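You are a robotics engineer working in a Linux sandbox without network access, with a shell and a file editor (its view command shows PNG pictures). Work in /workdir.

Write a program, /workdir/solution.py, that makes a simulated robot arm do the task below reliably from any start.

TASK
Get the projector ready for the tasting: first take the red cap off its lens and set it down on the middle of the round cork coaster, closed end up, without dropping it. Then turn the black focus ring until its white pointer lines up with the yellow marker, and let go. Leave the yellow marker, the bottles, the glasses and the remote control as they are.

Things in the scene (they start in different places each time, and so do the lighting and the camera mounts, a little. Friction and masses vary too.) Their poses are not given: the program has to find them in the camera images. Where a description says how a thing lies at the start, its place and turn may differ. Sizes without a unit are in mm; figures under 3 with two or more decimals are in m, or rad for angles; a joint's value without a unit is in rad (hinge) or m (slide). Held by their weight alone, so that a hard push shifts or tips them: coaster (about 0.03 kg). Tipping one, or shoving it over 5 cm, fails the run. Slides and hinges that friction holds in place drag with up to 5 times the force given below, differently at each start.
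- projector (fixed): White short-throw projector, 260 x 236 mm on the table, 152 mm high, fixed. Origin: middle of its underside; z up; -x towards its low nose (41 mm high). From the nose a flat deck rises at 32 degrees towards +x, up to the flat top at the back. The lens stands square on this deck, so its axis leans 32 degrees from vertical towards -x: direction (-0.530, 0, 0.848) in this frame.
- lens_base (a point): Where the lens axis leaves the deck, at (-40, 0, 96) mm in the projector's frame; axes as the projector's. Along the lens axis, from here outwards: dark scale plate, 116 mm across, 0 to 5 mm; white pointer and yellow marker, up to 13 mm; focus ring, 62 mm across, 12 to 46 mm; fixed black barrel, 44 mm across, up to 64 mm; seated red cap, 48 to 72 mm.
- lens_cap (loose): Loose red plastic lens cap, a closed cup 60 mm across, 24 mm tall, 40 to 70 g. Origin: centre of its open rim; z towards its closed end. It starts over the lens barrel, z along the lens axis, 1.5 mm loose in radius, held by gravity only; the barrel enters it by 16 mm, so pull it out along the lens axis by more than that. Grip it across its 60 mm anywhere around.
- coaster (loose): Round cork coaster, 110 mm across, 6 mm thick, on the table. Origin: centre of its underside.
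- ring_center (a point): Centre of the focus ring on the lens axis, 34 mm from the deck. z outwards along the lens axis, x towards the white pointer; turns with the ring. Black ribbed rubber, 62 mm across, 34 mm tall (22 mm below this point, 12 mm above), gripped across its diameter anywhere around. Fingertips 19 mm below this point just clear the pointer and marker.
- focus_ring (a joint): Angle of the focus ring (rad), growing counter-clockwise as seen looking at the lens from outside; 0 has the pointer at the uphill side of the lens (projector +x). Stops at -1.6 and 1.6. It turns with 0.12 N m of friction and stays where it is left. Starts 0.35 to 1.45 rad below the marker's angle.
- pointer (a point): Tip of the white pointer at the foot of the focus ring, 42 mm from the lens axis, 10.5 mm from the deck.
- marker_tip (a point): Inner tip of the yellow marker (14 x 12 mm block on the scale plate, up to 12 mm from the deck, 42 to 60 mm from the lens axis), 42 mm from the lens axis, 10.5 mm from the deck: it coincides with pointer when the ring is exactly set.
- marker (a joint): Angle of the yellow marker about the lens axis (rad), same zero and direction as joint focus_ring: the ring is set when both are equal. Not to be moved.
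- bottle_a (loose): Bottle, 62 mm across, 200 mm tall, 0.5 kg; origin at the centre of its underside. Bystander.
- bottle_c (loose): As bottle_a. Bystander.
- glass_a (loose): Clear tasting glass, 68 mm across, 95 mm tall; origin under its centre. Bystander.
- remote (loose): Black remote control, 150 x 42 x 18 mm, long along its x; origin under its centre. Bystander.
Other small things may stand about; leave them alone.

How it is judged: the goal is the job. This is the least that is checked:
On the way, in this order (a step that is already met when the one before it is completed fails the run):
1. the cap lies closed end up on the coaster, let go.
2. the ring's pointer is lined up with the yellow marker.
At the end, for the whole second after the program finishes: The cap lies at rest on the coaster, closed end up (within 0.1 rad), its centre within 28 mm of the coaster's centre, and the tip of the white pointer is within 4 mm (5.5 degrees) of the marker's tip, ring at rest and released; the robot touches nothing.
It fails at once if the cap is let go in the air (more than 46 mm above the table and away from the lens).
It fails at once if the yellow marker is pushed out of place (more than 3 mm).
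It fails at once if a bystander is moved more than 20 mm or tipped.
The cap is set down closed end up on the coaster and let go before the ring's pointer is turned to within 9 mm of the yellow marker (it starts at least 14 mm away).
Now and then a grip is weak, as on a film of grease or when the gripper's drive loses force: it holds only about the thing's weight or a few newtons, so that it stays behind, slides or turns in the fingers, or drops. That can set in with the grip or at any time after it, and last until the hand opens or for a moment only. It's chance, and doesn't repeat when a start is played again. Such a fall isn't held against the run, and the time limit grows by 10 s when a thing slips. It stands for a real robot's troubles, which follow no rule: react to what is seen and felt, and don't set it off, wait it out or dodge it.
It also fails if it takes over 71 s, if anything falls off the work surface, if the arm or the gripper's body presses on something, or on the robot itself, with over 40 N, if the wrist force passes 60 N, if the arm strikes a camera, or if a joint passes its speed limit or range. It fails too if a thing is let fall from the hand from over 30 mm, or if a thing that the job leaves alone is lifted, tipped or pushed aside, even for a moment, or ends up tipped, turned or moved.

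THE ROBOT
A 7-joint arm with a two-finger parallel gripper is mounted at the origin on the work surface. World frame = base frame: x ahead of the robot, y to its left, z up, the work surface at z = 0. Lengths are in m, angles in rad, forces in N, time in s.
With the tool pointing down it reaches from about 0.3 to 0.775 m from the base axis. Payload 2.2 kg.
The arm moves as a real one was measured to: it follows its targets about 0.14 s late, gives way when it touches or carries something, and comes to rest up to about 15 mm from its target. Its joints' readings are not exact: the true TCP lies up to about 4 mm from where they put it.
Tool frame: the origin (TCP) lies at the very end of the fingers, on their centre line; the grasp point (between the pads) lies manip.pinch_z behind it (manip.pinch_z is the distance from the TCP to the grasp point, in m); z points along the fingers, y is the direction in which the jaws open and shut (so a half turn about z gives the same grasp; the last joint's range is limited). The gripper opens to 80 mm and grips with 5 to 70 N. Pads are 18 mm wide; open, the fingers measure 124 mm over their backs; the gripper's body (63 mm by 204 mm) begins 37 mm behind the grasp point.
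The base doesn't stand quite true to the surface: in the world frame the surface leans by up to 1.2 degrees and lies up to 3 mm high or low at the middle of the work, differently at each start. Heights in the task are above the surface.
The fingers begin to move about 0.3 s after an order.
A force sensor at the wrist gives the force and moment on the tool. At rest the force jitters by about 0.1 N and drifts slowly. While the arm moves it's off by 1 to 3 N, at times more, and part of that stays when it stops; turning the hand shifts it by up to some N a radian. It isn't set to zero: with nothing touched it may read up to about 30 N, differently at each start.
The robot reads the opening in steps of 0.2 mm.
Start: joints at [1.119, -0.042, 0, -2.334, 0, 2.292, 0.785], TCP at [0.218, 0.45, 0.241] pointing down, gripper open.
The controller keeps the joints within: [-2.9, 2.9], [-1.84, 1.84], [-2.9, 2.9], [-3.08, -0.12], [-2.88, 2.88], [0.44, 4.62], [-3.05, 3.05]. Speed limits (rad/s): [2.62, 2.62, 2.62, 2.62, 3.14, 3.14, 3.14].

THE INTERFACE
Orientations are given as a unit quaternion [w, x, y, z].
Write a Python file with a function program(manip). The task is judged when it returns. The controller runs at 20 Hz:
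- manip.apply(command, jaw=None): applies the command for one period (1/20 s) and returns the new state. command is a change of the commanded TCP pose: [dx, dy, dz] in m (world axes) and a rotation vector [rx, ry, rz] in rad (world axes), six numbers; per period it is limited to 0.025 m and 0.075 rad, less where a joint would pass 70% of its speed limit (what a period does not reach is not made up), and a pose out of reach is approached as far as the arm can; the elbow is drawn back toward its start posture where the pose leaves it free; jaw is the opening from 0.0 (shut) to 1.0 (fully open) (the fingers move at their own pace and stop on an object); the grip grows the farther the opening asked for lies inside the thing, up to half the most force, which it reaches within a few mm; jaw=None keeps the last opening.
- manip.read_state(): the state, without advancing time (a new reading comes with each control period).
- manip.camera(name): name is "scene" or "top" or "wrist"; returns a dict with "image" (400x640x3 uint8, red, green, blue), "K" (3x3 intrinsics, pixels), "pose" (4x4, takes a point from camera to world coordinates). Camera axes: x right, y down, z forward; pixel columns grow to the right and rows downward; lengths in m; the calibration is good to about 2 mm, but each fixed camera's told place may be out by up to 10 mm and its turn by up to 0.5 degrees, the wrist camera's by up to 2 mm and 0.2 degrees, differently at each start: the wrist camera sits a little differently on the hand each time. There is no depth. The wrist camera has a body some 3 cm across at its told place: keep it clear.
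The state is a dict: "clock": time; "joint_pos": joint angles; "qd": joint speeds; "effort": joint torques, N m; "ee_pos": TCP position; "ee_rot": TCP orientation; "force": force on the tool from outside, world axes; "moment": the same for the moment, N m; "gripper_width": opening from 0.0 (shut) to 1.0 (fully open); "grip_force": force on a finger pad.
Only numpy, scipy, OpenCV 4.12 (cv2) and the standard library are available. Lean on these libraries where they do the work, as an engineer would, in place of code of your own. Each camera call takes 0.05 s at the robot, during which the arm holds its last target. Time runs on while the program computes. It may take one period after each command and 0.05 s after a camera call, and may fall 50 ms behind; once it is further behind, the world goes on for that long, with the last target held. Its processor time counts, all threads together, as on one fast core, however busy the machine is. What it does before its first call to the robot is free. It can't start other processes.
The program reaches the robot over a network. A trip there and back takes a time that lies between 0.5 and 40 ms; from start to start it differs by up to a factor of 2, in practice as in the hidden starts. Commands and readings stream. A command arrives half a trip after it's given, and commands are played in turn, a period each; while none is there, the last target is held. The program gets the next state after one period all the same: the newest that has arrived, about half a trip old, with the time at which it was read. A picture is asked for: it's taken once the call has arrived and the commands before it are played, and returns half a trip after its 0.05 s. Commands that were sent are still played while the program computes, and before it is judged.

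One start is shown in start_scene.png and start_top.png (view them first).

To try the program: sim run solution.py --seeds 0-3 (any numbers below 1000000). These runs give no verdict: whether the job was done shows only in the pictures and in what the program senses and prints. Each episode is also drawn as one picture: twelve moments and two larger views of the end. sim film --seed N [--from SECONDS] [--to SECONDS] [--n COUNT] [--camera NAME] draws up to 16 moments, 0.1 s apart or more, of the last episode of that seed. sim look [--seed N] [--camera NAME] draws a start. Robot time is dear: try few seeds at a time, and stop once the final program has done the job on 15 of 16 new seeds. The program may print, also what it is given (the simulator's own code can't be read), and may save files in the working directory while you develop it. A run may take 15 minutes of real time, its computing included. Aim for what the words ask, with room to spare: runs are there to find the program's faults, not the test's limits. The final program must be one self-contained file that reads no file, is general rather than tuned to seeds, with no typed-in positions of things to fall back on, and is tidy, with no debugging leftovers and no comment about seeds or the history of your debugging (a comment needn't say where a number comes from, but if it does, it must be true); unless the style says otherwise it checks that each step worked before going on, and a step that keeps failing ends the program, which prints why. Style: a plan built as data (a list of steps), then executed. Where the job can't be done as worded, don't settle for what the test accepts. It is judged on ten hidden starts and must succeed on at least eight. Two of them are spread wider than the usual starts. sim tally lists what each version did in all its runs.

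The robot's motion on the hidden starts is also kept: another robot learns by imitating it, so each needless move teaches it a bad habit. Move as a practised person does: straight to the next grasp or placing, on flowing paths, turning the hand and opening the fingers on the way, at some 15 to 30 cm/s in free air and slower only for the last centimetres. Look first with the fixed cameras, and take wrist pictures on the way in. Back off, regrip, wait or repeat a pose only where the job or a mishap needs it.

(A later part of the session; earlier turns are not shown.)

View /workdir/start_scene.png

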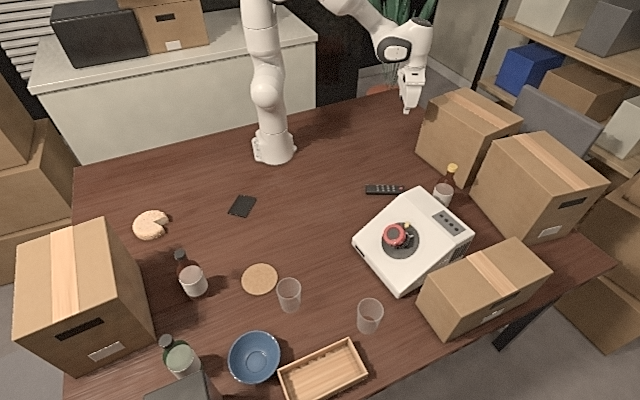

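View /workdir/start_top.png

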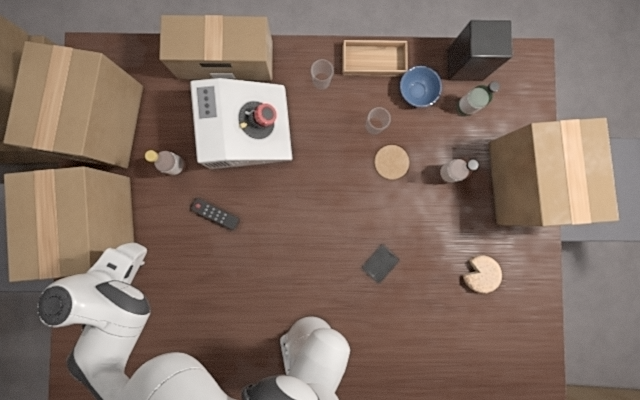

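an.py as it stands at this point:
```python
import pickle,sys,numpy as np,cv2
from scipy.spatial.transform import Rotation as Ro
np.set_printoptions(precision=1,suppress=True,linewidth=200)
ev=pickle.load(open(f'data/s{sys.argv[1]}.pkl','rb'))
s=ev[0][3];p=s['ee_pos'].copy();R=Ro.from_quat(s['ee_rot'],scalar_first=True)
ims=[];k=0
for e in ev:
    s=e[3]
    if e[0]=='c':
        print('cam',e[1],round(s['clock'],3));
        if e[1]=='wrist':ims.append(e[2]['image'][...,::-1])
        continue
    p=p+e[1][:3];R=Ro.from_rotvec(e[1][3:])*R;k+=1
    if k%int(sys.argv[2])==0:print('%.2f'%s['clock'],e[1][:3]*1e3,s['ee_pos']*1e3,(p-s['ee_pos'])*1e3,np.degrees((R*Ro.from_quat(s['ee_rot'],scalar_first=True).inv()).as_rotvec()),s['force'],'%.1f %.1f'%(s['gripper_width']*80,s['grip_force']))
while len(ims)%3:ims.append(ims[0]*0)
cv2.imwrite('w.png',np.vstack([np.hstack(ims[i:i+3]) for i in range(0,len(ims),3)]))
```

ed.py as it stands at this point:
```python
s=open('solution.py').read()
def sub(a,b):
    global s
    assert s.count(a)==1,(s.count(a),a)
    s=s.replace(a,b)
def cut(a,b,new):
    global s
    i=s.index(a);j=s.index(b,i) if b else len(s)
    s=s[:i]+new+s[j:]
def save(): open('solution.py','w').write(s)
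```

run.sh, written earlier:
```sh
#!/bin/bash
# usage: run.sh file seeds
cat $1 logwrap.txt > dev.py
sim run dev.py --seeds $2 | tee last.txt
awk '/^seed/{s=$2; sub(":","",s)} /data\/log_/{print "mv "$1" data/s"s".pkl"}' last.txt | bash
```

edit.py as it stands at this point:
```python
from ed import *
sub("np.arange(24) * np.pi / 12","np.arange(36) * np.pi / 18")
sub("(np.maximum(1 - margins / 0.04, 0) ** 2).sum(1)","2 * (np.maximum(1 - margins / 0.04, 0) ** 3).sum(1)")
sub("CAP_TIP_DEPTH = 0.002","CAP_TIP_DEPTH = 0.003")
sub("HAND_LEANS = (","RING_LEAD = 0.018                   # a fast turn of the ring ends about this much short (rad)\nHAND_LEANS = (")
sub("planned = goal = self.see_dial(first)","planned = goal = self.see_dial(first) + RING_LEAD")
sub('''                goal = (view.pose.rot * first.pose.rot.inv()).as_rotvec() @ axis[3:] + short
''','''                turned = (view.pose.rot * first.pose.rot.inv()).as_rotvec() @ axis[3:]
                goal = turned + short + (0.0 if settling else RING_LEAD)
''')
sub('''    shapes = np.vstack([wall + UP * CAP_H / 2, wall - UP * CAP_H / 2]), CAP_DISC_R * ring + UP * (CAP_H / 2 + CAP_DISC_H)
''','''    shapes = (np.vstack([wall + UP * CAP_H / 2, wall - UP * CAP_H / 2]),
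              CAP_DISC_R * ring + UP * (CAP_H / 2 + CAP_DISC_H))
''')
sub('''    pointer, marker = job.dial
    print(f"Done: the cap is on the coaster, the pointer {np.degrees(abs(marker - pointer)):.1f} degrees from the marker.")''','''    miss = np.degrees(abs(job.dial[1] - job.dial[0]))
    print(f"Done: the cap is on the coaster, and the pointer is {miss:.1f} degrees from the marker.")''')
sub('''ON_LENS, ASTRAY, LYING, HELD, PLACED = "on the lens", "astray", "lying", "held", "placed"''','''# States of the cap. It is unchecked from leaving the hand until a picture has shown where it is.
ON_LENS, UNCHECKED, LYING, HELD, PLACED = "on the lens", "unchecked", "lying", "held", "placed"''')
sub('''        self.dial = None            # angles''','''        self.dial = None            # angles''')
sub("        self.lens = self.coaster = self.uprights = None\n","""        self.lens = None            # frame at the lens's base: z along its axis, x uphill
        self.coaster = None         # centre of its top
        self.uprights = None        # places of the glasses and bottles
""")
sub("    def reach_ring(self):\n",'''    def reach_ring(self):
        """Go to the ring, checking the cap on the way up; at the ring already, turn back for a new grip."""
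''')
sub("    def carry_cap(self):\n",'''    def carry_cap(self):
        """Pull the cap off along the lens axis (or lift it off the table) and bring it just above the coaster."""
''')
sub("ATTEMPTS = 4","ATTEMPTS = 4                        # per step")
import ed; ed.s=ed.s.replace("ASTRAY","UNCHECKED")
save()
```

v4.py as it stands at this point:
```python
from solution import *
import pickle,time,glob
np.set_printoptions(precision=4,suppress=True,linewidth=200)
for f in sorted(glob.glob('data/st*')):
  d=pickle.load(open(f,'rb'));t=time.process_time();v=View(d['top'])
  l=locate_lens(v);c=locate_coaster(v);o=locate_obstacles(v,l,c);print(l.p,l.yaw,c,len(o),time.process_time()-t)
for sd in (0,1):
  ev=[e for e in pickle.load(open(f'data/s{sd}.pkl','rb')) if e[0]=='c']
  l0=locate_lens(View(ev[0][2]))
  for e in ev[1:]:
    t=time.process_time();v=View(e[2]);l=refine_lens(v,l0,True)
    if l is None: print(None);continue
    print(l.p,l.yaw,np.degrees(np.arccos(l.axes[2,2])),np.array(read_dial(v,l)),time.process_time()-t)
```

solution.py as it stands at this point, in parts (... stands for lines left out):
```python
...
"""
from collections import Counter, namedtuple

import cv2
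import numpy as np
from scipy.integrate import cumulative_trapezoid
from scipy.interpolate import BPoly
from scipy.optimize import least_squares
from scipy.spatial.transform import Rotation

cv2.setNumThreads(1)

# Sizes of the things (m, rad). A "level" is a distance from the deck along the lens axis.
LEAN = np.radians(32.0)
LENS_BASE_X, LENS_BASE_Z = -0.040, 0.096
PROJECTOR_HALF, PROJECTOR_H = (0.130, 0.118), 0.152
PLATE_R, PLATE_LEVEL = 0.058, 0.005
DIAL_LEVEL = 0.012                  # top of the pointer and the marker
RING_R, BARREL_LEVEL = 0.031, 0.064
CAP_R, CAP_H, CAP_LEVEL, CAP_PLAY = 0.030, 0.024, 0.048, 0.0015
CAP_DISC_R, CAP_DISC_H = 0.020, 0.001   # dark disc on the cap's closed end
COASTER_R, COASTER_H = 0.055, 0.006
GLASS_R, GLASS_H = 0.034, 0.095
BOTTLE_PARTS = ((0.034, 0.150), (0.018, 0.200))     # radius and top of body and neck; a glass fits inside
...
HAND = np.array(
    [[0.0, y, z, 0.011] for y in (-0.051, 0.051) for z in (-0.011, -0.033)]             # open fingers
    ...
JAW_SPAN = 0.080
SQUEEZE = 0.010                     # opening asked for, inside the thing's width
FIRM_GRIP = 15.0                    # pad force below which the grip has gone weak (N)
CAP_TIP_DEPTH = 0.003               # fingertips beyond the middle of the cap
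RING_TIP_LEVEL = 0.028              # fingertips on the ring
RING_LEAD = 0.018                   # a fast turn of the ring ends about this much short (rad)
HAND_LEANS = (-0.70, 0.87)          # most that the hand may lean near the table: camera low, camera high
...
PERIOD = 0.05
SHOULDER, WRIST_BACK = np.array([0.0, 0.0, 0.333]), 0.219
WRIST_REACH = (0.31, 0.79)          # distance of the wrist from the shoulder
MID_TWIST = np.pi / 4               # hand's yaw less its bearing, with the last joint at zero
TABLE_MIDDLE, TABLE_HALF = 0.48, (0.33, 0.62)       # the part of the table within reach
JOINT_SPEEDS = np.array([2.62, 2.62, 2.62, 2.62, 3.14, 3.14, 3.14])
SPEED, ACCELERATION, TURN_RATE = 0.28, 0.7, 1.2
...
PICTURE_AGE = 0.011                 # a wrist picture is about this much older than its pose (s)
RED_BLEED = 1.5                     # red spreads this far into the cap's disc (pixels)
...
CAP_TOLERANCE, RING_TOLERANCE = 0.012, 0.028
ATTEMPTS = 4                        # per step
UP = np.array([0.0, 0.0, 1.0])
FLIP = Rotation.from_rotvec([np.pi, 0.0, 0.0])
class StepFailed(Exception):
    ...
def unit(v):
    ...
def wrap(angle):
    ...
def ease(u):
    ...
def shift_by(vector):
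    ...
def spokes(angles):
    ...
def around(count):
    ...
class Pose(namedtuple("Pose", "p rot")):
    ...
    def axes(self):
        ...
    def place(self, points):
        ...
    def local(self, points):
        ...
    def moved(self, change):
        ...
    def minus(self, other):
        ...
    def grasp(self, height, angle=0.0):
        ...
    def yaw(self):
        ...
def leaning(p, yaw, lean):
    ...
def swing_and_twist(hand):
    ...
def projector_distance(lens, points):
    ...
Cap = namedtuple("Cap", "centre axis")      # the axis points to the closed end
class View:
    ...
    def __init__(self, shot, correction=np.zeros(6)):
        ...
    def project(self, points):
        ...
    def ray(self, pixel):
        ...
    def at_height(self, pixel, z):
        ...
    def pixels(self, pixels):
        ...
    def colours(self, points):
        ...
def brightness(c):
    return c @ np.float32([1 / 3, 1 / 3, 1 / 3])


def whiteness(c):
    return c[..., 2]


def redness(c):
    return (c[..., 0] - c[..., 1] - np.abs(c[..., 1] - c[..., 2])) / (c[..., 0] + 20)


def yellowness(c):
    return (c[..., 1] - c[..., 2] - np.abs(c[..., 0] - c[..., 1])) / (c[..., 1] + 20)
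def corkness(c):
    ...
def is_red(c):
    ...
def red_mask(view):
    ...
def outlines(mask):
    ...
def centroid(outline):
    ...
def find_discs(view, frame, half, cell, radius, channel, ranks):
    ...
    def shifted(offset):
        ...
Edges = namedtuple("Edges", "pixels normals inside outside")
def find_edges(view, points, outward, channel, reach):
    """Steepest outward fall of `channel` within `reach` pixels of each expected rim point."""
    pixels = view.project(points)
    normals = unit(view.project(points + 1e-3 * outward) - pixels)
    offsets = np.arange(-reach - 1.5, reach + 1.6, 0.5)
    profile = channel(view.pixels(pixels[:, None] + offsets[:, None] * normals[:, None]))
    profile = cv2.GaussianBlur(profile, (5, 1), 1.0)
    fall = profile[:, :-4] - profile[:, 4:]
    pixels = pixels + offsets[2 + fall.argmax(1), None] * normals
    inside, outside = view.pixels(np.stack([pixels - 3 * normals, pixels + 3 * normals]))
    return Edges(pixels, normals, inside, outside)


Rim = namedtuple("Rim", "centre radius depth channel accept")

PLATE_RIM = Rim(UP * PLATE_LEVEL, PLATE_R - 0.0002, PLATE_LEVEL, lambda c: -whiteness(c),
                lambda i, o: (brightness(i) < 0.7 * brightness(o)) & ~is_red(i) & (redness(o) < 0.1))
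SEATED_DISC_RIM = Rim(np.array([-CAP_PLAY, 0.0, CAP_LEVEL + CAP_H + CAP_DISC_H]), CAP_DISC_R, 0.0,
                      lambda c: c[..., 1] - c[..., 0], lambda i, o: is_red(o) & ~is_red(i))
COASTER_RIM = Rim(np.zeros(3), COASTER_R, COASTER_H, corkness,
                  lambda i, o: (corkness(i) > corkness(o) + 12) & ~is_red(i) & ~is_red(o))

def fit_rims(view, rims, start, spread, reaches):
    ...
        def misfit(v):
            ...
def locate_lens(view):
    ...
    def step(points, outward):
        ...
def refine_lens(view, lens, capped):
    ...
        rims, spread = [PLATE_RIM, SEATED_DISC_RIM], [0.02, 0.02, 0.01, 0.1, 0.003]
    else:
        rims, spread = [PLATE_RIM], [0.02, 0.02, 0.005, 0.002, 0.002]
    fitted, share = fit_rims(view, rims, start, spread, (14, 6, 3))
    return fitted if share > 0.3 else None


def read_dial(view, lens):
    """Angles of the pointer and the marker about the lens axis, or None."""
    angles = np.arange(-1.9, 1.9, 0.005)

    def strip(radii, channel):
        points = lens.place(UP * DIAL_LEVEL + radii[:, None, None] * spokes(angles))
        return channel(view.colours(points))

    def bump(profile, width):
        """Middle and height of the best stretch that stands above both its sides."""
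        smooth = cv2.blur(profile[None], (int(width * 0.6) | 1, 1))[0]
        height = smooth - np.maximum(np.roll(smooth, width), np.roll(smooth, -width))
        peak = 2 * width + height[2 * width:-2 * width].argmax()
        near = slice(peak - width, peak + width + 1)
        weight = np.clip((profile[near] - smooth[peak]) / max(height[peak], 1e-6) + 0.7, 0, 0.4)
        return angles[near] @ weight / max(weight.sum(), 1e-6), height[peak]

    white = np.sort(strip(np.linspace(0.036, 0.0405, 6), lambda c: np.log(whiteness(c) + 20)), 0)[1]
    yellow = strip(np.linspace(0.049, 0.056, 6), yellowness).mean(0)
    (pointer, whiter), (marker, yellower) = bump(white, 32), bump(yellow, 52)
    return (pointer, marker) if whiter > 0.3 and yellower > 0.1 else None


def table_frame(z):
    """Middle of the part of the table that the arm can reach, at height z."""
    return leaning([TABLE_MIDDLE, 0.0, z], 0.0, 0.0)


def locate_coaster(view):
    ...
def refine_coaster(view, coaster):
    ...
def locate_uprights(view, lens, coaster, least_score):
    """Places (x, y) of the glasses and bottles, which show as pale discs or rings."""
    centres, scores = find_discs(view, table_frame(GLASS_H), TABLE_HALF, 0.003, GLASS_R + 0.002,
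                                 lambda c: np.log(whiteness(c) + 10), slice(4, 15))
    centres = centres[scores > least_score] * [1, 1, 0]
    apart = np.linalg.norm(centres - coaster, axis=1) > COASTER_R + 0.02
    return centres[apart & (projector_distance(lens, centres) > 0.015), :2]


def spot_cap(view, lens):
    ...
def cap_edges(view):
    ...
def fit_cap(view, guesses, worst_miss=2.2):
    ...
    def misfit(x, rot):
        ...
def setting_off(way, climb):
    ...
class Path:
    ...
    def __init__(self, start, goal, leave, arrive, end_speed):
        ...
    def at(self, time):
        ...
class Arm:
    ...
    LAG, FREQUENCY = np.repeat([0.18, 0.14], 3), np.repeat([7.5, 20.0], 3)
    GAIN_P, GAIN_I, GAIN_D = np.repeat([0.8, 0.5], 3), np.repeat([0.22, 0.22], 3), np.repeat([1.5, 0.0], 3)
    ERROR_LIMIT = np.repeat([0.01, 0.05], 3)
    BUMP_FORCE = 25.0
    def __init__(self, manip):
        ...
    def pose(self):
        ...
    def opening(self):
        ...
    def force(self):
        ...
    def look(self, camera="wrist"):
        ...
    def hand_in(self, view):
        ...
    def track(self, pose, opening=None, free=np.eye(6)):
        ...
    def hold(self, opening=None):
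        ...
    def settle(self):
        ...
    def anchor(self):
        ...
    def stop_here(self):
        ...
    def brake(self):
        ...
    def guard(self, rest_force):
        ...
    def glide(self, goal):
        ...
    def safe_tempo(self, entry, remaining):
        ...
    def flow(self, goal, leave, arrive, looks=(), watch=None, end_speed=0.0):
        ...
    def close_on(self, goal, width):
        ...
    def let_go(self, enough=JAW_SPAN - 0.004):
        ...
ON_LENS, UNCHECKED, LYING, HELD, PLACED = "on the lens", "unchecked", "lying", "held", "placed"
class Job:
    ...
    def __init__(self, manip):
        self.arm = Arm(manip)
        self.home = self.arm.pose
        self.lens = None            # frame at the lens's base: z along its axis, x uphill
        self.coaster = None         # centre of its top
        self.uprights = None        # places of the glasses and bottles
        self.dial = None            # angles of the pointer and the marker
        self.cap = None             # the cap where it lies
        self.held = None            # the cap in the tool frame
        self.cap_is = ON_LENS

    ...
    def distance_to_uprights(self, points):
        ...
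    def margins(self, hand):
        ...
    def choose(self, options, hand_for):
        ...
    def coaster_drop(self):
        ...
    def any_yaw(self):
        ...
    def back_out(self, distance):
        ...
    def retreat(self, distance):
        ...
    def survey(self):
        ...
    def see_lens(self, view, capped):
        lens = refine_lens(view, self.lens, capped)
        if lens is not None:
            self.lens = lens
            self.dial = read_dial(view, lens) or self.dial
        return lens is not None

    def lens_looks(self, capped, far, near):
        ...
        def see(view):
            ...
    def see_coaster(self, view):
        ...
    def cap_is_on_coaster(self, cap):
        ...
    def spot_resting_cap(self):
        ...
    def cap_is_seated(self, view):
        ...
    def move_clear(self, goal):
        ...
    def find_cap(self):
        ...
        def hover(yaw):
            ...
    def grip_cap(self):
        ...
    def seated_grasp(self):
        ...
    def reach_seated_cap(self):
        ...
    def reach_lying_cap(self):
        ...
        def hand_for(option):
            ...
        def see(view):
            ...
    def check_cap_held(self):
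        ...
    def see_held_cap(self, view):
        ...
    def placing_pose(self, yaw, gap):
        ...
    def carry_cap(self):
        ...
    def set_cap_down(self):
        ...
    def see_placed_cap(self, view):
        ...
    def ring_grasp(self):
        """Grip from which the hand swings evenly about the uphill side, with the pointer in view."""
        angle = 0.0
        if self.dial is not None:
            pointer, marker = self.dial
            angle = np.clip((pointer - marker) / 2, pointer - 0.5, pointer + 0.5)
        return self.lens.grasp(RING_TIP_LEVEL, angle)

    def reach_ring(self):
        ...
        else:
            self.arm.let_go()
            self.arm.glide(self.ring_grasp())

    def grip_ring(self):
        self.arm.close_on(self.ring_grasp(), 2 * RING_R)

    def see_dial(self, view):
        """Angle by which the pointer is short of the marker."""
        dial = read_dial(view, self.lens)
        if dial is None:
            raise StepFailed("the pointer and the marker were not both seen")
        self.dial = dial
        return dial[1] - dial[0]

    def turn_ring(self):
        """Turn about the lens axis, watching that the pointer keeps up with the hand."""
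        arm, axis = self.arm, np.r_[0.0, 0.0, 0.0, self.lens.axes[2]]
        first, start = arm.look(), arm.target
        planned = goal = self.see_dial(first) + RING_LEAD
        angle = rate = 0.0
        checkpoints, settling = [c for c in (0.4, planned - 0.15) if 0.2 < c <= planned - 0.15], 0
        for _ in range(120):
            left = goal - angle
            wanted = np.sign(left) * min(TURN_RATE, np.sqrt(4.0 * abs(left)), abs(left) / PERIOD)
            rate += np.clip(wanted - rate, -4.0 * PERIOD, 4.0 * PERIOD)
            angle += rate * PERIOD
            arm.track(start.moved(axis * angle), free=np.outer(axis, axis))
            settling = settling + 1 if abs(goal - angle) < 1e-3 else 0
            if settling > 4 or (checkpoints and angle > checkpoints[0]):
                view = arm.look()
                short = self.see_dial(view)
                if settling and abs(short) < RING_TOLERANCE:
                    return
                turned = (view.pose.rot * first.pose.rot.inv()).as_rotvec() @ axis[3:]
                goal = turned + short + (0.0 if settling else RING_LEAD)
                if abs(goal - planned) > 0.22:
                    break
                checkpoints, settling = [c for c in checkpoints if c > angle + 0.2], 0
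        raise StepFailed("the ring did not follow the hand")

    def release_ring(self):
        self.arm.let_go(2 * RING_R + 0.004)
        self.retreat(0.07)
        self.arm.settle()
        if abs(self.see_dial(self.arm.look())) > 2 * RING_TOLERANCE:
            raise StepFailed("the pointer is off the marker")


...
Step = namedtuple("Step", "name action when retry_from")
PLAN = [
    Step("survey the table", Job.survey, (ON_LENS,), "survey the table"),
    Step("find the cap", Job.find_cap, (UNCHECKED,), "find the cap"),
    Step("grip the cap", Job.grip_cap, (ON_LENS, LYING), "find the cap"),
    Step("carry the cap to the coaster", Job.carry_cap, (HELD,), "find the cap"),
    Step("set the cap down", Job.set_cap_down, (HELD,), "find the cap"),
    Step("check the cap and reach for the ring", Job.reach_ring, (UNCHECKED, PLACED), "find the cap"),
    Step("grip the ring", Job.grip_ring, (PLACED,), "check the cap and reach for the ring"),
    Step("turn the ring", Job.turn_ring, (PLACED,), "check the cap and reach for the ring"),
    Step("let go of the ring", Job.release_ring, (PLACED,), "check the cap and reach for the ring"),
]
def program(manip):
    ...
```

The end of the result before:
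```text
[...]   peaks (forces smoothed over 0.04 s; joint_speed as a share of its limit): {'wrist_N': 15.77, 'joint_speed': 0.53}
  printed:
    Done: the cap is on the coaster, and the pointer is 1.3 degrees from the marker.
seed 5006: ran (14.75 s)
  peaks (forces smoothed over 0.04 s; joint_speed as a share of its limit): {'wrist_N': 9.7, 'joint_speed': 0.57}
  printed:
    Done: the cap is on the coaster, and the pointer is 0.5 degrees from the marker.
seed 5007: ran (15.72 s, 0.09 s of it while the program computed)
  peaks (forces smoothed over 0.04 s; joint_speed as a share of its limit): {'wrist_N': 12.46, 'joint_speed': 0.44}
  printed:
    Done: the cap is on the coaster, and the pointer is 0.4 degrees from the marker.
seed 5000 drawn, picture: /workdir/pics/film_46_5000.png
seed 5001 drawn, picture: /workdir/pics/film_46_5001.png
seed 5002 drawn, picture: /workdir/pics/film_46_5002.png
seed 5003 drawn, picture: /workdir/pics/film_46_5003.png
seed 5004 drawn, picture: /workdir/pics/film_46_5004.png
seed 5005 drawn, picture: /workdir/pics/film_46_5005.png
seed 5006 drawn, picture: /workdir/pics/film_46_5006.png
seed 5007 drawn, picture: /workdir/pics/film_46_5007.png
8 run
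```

```bash
cd /workdir; ./run.sh solution.py 5001; python3 an.py 5001 100 >/dev/null
```

View /workdir/w.png

```text
seed 5001: ran (18.07 s, 0.08 s of it while the program computed)
  peaks (forces smoothed over 0.04 s; joint_speed as a share of its limit): {'wrist_N': 10.16, 'joint_speed': 0.46}
  printed:
    'turn the ring' failed at 11.4 s: the pointer and the marker were not both seen.
    'turn the ring' failed at 13.8 s: the ring did not follow the hand.
    'turn the ring' failed at 15.4 s: the pointer and the marker were not both seen.
    Stopped: 'turn the ring' failed 4 times: the pointer and the marker were not both seen.
    data/log_9679013813.pkl
seed 5001 drawn, picture: /workdir/pics/film_47_5001.png
1 run
```

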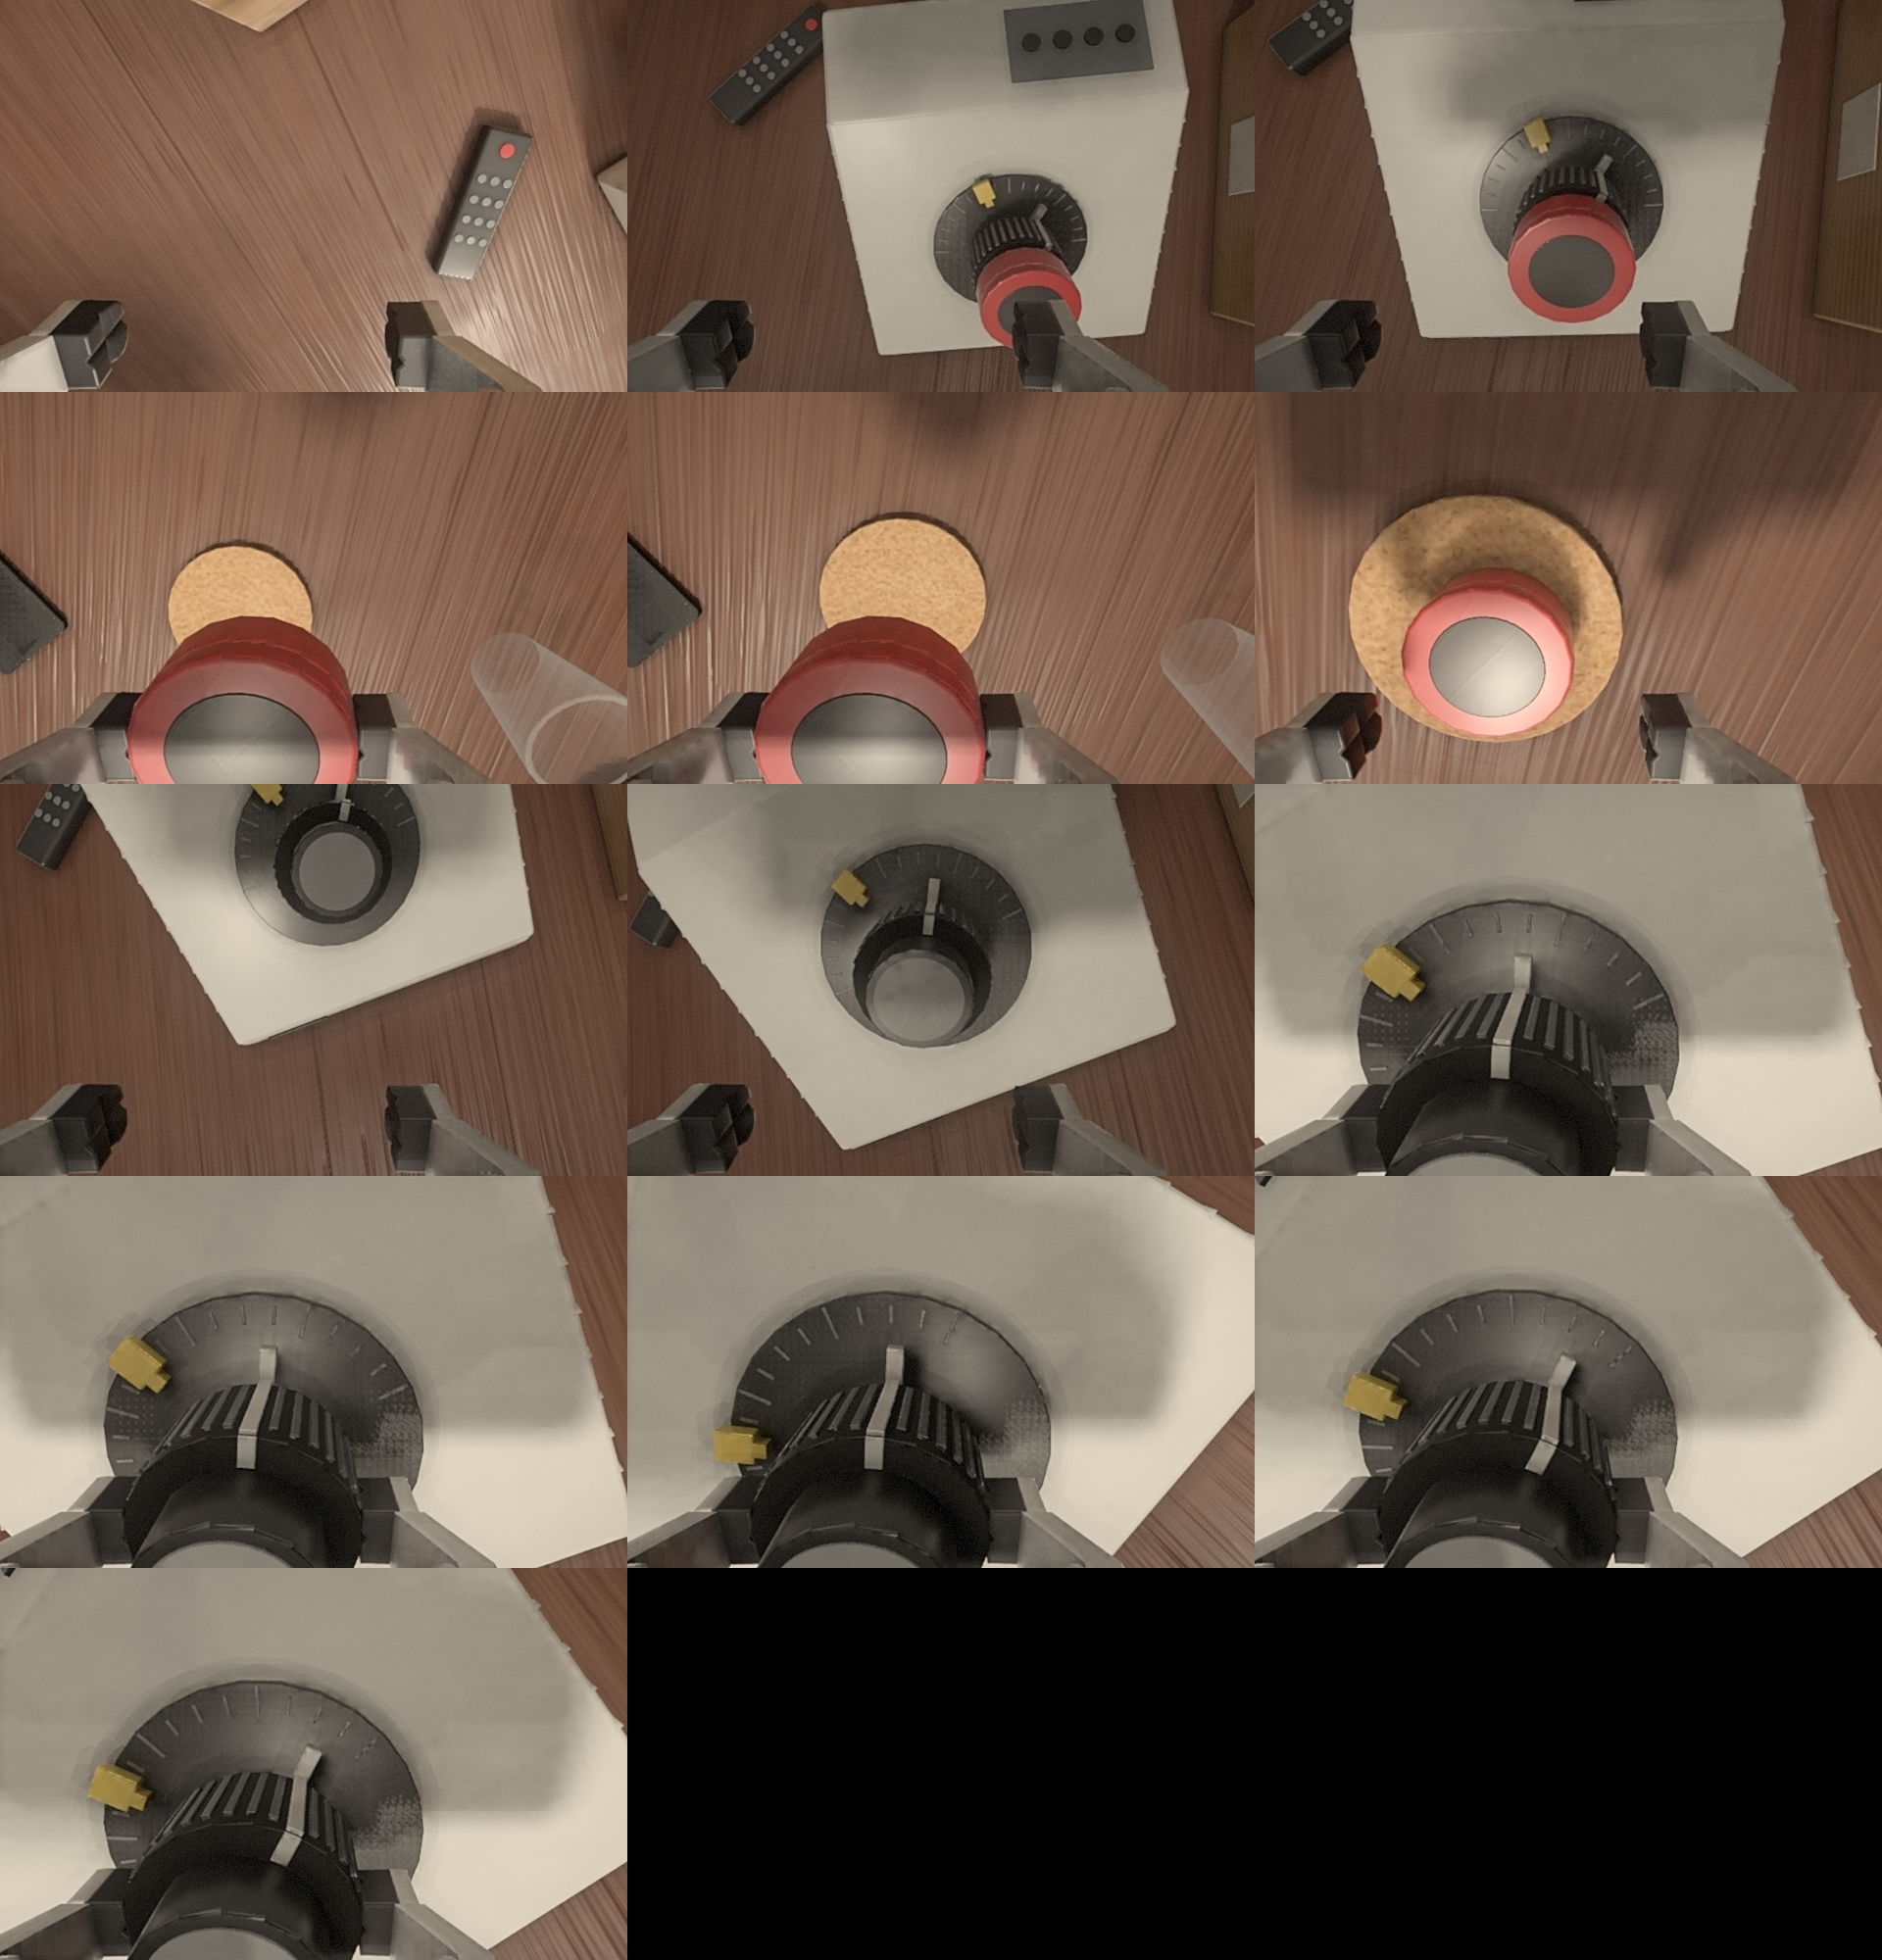

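```bash
cd /workdir; cat > edit.py <<'E'
from ed import *
cut("def read_dial","def table_frame",'''Mark = namedtuple("Mark", "start end width channel")    # a line of (radius, level) about the lens axis

DIAL_ANGLES = np.arange(-2.2, 2.2, 0.005)
MARKER = Mark((0.049, DIAL_LEVEL), (0.056, DIAL_LEVEL), 0.013, yellowness)
POINTER_TIP = Mark((0.036, DIAL_LEVEL), (0.0405, DIAL_LEVEL), 0.006, paleness)
STRIPE_ON_SIDE = Mark((0.0315, 0.016), (0.0315, 0.030), 0.006, paleness)
STRIPE_ON_TOP = Mark((0.025, 0.047), (0.029, 0.047), 0.006, paleness)


def scan_dial(view, lens, mark):
    """For each dial angle: how far a mark there stands out from both its sides, and its exact angle."""
    radii, levels = np.linspace(mark.start, mark.end, 6).T[..., None, None]
    points = lens.place(radii * spokes(DIAL_ANGLES) + levels * UP)
    profile = np.sort(mark.channel(view.colours(points)), 0)[1:4].mean(0)
    width = int(mark.width / radii.mean() / (DIAL_ANGLES[1] - DIAL_ANGLES[0]))
    smooth = uniform_filter1d(profile, int(0.6 * width) | 1)
    near = np.clip(np.arange(len(profile))[:, None] + np.arange(-width, width + 1), 0, len(profile) - 1)
    contrast = np.maximum(smooth - smooth[near[:, [0, -1]]].max(1), 1e-6)
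    weight = np.clip((profile[near] - smooth[:, None]) / contrast[:, None] + 0.7, 1e-6, 0.4)
    return contrast, np.average(DIAL_ANGLES[near], 1, weight)


def read_marker(view, lens):
    """Angle of the yellow marker about the lens axis, or None."""
    contrast, angle = scan_dial(view, lens, MARKER)
    return angle[contrast.argmax()] if contrast.max() > 0.08 else None


def read_pointer(view, lens):
    """Angle of the white pointer, or None.

    Glare on the plate can hide the pointer's tip, but not its stripe on the matt ring.
    """
    scans = [scan_dial(view, lens, mark) for mark in (POINTER_TIP, STRIPE_ON_SIDE, STRIPE_ON_TOP)]
    evidence = sum(maximum_filter1d(contrast, 31) for contrast, _ in scans)
    if evidence.max() > 1.0:
        near = np.abs(DIAL_ANGLES - DIAL_ANGLES[evidence == evidence.max()].mean()) < 0.1
        for contrast, angle in scans:
            best = np.argmax(contrast * near)
            if contrast[best] > 0.5:
                return angle[best]
    return None


''')
sub("def redness(c):",'''def paleness(c):
    return np.log(whiteness(c) + 10)


def redness(c):''')
sub('''GLASS_R + 0.002,
                                 lambda c: np.log(whiteness(c) + 10), slice(4, 15))''','''GLASS_R + 0.002,
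                                 paleness, slice(4, 15))''')
sub("from scipy.optimize","from scipy.ndimage import maximum_filter1d, uniform_filter1d\nfrom scipy.optimize")
sub("0.7 * brightness(o)","0.8 * brightness(o)")
sub("        self.dial = None            # angles of the pointer and the marker\n","        self.pointer = self.marker = None       # their angles about the lens axis\n")
sub("            self.dial = read_dial(view, lens) or self.dial\n        return lens is not None\n",'''            self.see_dial(view)
        return lens is not None

    def see_dial(self, view):
        """Update the pointer's and the marker's angles. Returns whether the pointer showed."""
        pointer, marker = read_pointer(view, self.lens), read_marker(view, self.lens)
        self.pointer = self.pointer if pointer is None else pointer
        self.marker = self.marker if marker is None else marker
        return pointer is not None
''')
cut('''        if self.dial is not None:''',"        return self.lens.grasp(RING",'''        if self.pointer is not None and self.marker is not None:
            angle = np.clip((self.pointer - self.marker) / 2, self.pointer - 0.5, self.pointer + 0.5)
''')
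cut('''    def see_dial(self, view):
        """Angle by''',"    def turn_ring",'''    def shortfall(self, view):
        """Angle by which the pointer is short of the marker."""
        if not self.see_dial(view) or self.marker is None:
            raise StepFailed("the pointer and the marker were not both seen")
        return self.marker - self.pointer

''')
sub("self.see_dial(first)","self.shortfall(first)")
sub("short = self.see_dial(view)","short = self.shortfall(view)")
sub("self.see_dial(self.arm.look())","self.shortfall(self.arm.look())")
sub("job.dial[1] - job.dial[0]","job.marker - job.pointer")
save()
E
python3 edit.py; cat > v15.py <<'E'
from solution import *
import pickle,time,glob
np.set_printoptions(precision=2,suppress=True,linewidth=200)
for sd in (5001,2,3,4,5,9,10,126,139,144,154,156,202,214,217,219):
  ev=pickle.load(open(f'data/s{sd}.pkl','rb'));C=[e for e in ev if e[0]=='c']
  l=max([locate_lens(View(e[2])) for e in C[:3] if e[1]!='wrist'],key=lambda x:x[1])[0]
  W=[e for e in C if e[1]=='wrist'][1:];print(sd)
  for i,e in enumerate(W):
    if i in(2,3,4):continue
    v=View(e[2])
    if i<7:l=refine_lens(v,l,i<2) or l
    t=time.process_time();p,m=read_pointer(v,l),read_marker(v,l);t=time.process_time()-t
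    S=[scan_dial(v,l,k) for k in (POINTER_TIP,STRIPE_ON_SIDE,STRIPE_ON_TOP)];ev_=sum(maximum_filter1d(c,31) for c,_ in S)
    a=DIAL_ANGLES[ev_==ev_.max()].mean();n=abs(DIAL_ANGLES-a)<.1;k=[np.argmax(c*n) for c,_ in S]
    if sd in(5001,154,217,214) or i in(1,7,len(W)-2,len(W)-1):print('  ',i,p and round(p,3),m and round(m,3),'ev %.1f 2nd %.1f'%(ev_.max(),ev_[abs(DIAL_ANGLES-a)>.3].max()),np.array([s[0][j] for s,j in zip(S,k)]),np.array([s[1][j]-(p or 0) for s,j in zip(S,k)]),'%.2f'%scan_dial(v,l,MARKER)[0].max(),round(t,3))
E
python3 v15.py
```

```text
5001
   0 -0.544 0.358 ev 1.7 2nd 0.4 [0.98 0.62 0.08] [ 0.   -0.05 -0.01] 0.22 0.008
   1 -0.544 0.35 ev 2.0 2nd 0.2 [1.01 0.74 0.22] [ 0.   -0.03 -0.  ] 0.16 0.006
   5 -0.552 0.327 ev 2.7 2nd 0.2 [1.07 0.31 1.34] [ 0.   -0.08 -0.  ] 0.20 0.007
   6 -0.546 0.351 ev 2.7 2nd 0.2 [0.75 0.63 1.32] [ 0.   -0.01 -0.  ] 0.20 0.007
   7 -0.544 0.343 ev 2.3 2nd 0.4 [0.27 0.72 1.31] [-0.    0.   -0.01] 0.21 0.007
   8 -0.546 0.345 ev 2.3 2nd 0.3 [0.27 0.71 1.33] [-0.    0.   -0.01] 0.21 0.007
   9 -1.196 0.357 ev 3.0 2nd 0.5 [0.83 0.84 1.38] [ 0.   -0.01 -0.01] 0.23 0.007
   10 -1.198 0.346 ev 2.4 2nd 0.3 [0.27 0.74 1.36] [-0.02  0.   -0.02] 0.22 0.007
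   11 -1.205 0.346 ev 2.4 2nd 0.3 [0.27 0.74 1.36] [-0.01  0.   -0.01] 0.22 0.007
2
   1 -0.67 0.309 ev 2.0 2nd 0.7 [1.44 0.5  0.07] [ 0.   -0.09 -0.01] 0.24 0.007
   7 -0.688 0.311 ev 3.1 2nd 0.9 [1.14 0.67 1.25] [0. 0. 0.] 0.23 0.006
   10 0.29 0.288 ev 3.7 2nd 0.8 [1.75 0.66 1.28] [ 0.   -0.02 -0.01] 0.25 0.007
   11 0.293 0.284 ev 3.5 2nd 1.0 [1.67 0.58 1.28] [ 0.   -0.01 -0.01] 0.24 0.006
3
   1 -0.503 0.332 ev 2.0 2nd 0.9 [1.43 0.49 0.08] [ 0.   -0.04 -0.01] 0.22 0.007
   7 -0.505 0.327 ev 3.1 2nd 0.8 [1.32 0.6  1.21] [0.   0.01 0.  ] 0.21 0.004
   10 0.331 0.343 ev 3.2 2nd 0.5 [1.34 0.64 1.21] [ 0.   -0.01  0.01] 0.23 0.004
   11 0.333 0.34 ev 3.1 2nd 0.2 [1.32 0.51 1.29] [ 0. -0.  0.] 0.22 0.004
4
   1 -0.562 0.294 ev 2.2 2nd 0.5 [1.3  0.71 0.15] [ 0.   -0.07 -0.02] 0.24 0.007
   7 -0.574 0.271 ev 3.2 2nd 0.3 [1.17 0.76 1.26] [ 0. -0. -0.] 0.19 0.007
   10 0.284 0.293 ev 3.4 2nd 0.3 [1.37 0.73 1.26] [ 0.   -0.01 -0.  ] 0.24 0.004
   11 0.293 0.292 ev 3.4 2nd 0.2 [1.33 0.76 1.31] [ 0.    0.01 -0.  ] 0.24 0.004
5
   1 -0.667 0.283 ev 1.7 2nd 0.5 [1.19 0.24 0.28] [ 0.   -0.05  0.02] 0.22 0.006
   7 -0.677 0.271 ev 3.1 2nd 0.6 [1.22 0.65 1.25] [0.   0.01 0.  ] 0.24 0.006
   10 0.296 0.301 ev 3.4 2nd 0.7 [1.42 0.67 1.31] [0.   0.01 0.01] 0.24 0.007
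   11 0.304 0.303 ev 3.3 2nd 0.2 [1.32 0.62 1.36] [0.   0.02 0.01] 0.23 0.006
9
   1 -0.723 -0.005 ev 1.5 2nd 0.4 [1.01 0.38 0.12] [ 0.   -0.04 -0.  ] 0.16 0.006
   7 -0.749 -0.005 ev 2.8 2nd 0.9 [1.01 0.69 1.07] [ 0.    0.02 -0.  ] 0.18 0.007
   12 -0.0 -0.007 ev 2.7 2nd 0.7 [1.1  0.58 1.05] [0.   0.02 0.  ] 0.17 0.007
   13 0.012 -0.005 ev 2.6 2nd 0.2 [0.99 0.57 1.05] [0.   0.02 0.  ] 0.16 0.007
10
   1 -0.639 0.372 ev 2.2 2nd 0.6 [1.44 0.39 0.42] [ 0.   -0.14 -0.  ] 0.36 0.006
   7 -0.648 0.35 ev 3.4 2nd 0.5 [1.28 0.88 1.22] [ 0. -0. -0.] 0.30 0.006
   11 0.343 0.349 ev 3.6 2nd 0.5 [1.36 1.03 1.2 ] [ 0.   -0.02 -0.01] 0.36 0.006
   12 0.347 0.351 ev 3.8 2nd 0.6 [1.41 1.15 1.28] [ 0.   -0.01 -0.01] 0.36 0.006
126
   1 -0.712 0.083 ev 1.8 2nd 0.9 [1.14 0.55 0.07] [ 0.   -0.04  0.  ] 0.20 0.004
   7 -0.711 0.083 ev 3.3 2nd 0.5 [1.2  0.89 1.22] [0. 0. 0.] 0.22 0.005
   9 0.092 0.084 ev 3.7 2nd 0.9 [1.26 0.97 1.5 ] [0.   0.01 0.  ] 0.19 0.005
   10 0.1 0.08 ev 3.4 2nd 0.3 [1.17 0.83 1.44] [ 0. -0. -0.] 0.17 0.005
139
   1 -0.733 0.059 ev 2.0 2nd 0.8 [1.31 0.63 0.04] [ 0.   -0.08 -0.02] 0.25 0.004
   7 -0.734 0.054 ev 3.3 2nd 0.7 [1.36 0.65 1.27] [ 0.    0.01 -0.  ] 0.26 0.004
   10 0.03 0.043 ev 3.3 2nd 0.6 [1.44 0.66 1.24] [ 0.   -0.02 -0.01] 0.26 0.004
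   11 0.034 0.042 ev 3.4 2nd 0.3 [1.42 0.63 1.31] [ 0.   -0.01 -0.01] 0.25 0.004
144
   1 -0.565 0.096 ev 1.7 2nd 0.2 [0.96 0.41 0.28] [ 0.  -0.1 -0. ] 0.18 0.005
   7 -0.563 0.089 ev 2.8 2nd 0.3 [0.88 0.65 1.25] [0.   0.02 0.  ] 0.17 0.004
   10 0.093 0.102 ev 3.0 2nd 0.2 [1.12 0.61 1.24] [0.   0.01 0.01] 0.20 0.004
   11 0.095 0.1 ev 2.9 2nd 0.2 [1.08 0.58 1.2 ] [0. 0. 0.] 0.19 0.004
154
   0 -0.388 0.567 ev 2.5 2nd 0.3 [1.14 0.84 0.57] [ 0.   -0.03  0.  ] 0.21 0.005
   1 -0.385 0.568 ev 2.2 2nd 0.2 [1.01 0.77 0.45] [ 0.   -0.03  0.01] 0.28 0.005
   5 -0.368 0.565 ev 3.5 2nd 0.2 [1.41 0.54 1.54] [0.   0.12 0.01] 0.34 0.005
   6 -0.371 0.56 ev 3.4 2nd 0.4 [1.32 0.57 1.55] [0.   0.04 0.01] 0.35 0.004
   7 -0.375 0.554 ev 3.5 2nd 0.4 [1.3  0.8  1.43] [0.   0.01 0.01] 0.34 0.004
   8 -0.094 0.56 ev 3.4 2nd 0.6 [1.13 0.8  1.44] [0.   0.01 0.01] 0.34 0.004
   9 0.326 0.568 ev 2.9 2nd 0.5 [0.66 0.79 1.46] [ 0.   -0.02  0.  ] 0.32 0.005
   10 0.566 0.576 ev 2.8 2nd 0.4 [0.59 0.8  1.44] [ 0.   -0.01  0.01] 0.28 0.005
   11 0.567 0.575 ev 3.1 2nd 0.3 [0.67 0.73 1.67] [ 0. -0.  0.] 0.30 0.005
156
   1 -0.575 0.098 ev 2.1 2nd 0.4 [1.17 0.69 0.23] [ 0.   -0.05 -0.01] 0.27 0.006
   7 -0.597 0.084 ev 3.3 2nd 0.3 [1.3  0.78 1.26] [ 0.   -0.02 -0.  ] 0.30 0.005
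   9 0.07 0.066 ev 4.0 2nd 0.6 [1.58 0.88 1.51] [ 0.   -0.02 -0.01] 0.29 0.005
   10 0.085 0.072 ev 4.1 2nd 0.6 [1.62 0.9  1.6 ] [ 0.   -0.01 -0.01] 0.28 0.004
202
   1 -0.422 0.362 ev 2.4 2nd 1.3 [1.49 0.55 0.39] [ 0.   -0.02  0.  ] 0.30 0.004
   7 -0.422 0.358 ev 3.0 2nd 0.9 [1.31 0.5  1.2 ] [0.   0.03 0.  ] 0.29 0.005
   9 0.333 0.355 ev 3.4 2nd 1.0 [1.5  0.63 1.24] [ 0.   -0.02 -0.  ] 0.32 0.004
   10 0.33 0.348 ev 3.3 2nd 1.0 [1.45 0.63 1.25] [ 0.   -0.01 -0.01] 0.30 0.004
214
   0 -0.669 0.66 ev 1.1 2nd 0.3 [0.67 0.   0.46] [ 0.   -0.17  0.01] 0.09 0.005
   1 -0.68 0.667 ev 1.8 2nd 0.6 [0.48 0.79 0.48] [0.03 0.   0.05] 0.21 0.004
   5 -0.635 0.66 ev 3.4 2nd 0.3 [1.3  0.68 1.42] [0.   0.06 0.  ] 0.25 0.004
   6 -0.636 0.652 ev 3.4 2nd 0.3 [1.34 0.68 1.36] [0.   0.02 0.  ] 0.26 0.005
   7 -0.636 0.643 ev 3.6 2nd 0.4 [1.4  0.85 1.41] [0.   0.01 0.  ] 0.25 0.005
   8 -0.343 0.644 ev 3.4 2nd 0.6 [1.32 0.76 1.33] [ 0.    0.02 -0.  ] 0.26 0.004
   9 0.363 0.659 ev 3.1 2nd 0.7 [1.04 0.77 1.31] [ 0.    0.02 -0.  ] 0.24 0.005
   10 0.659 0.67 ev 2.9 2nd 0.6 [0.8  0.77 1.32] [ 0.    0.02 -0.01] 0.19 0.004
   11 0.656 0.666 ev 3.2 2nd 0.2 [1.12 0.67 1.39] [ 0.    0.04 -0.  ] 0.21 0.005
217
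   0 -0.443 0.587 ev 1.7 2nd 0.5 [0.96 0.55 0.22] [ 0.   -0.05 -0.  ] 0.30 0.005
   1 -0.451 0.592 ev 2.8 2nd 0.8 [1.44 0.69 0.65] [ 0.   -0.02 -0.  ] 0.26 0.004
   5 -0.469 0.62 ev 3.3 2nd 0.3 [1.03 0.88 1.43] [ 0.    0.01 -0.01] 0.22 0.005
   6 -0.462 0.598 ev 3.6 2nd 0.3 [1.26 0.66 1.67] [ 0.    0.02 -0.  ] 0.16 0.004
   7 -0.449 0.651 ev 2.9 2nd 0.3 [0.68 0.89 1.37] [ 0.   -0.05  0.01] 0.18 0.005
   8 -0.175 0.658 ev 3.4 2nd 0.3 [0.9  1.03 1.42] [ 0.   -0.04  0.01] 0.16 0.004
   9 0.372 0.63 ev 3.6 2nd 0.6 [1.18 1.04 1.41] [ 0.   -0.04  0.01] 0.24 0.004
   10 0.63 0.613 ev 3.4 2nd 0.6 [1.09 0.96 1.38] [ 0.   -0.04  0.01] 0.28 0.004
   11 0.631 0.608 ev 3.5 2nd 0.3 [1.25 0.91 1.32] [ 0.   -0.02 -0.  ] 0.27 0.004
219
   1 -0.708 0.347 ev 2.2 2nd 0.8 [1.36 0.75 0.13] [ 0.   -0.04  0.01] 0.35 0.005
   7 -0.726 0.335 ev 3.0 2nd 0.7 [1.07 0.82 1.12] [ 0.   -0.   -0.01] 0.29 0.004
   11 0.357 0.352 ev 3.1 2nd 0.3 [1.36 0.63 1.16] [0.   0.01 0.  ] 0.35 0.005
   12 0.35 0.346 ev 3.2 2nd 0.4 [1.37 0.65 1.2 ] [ 0.  0. -0.] 0.35 0.004
```

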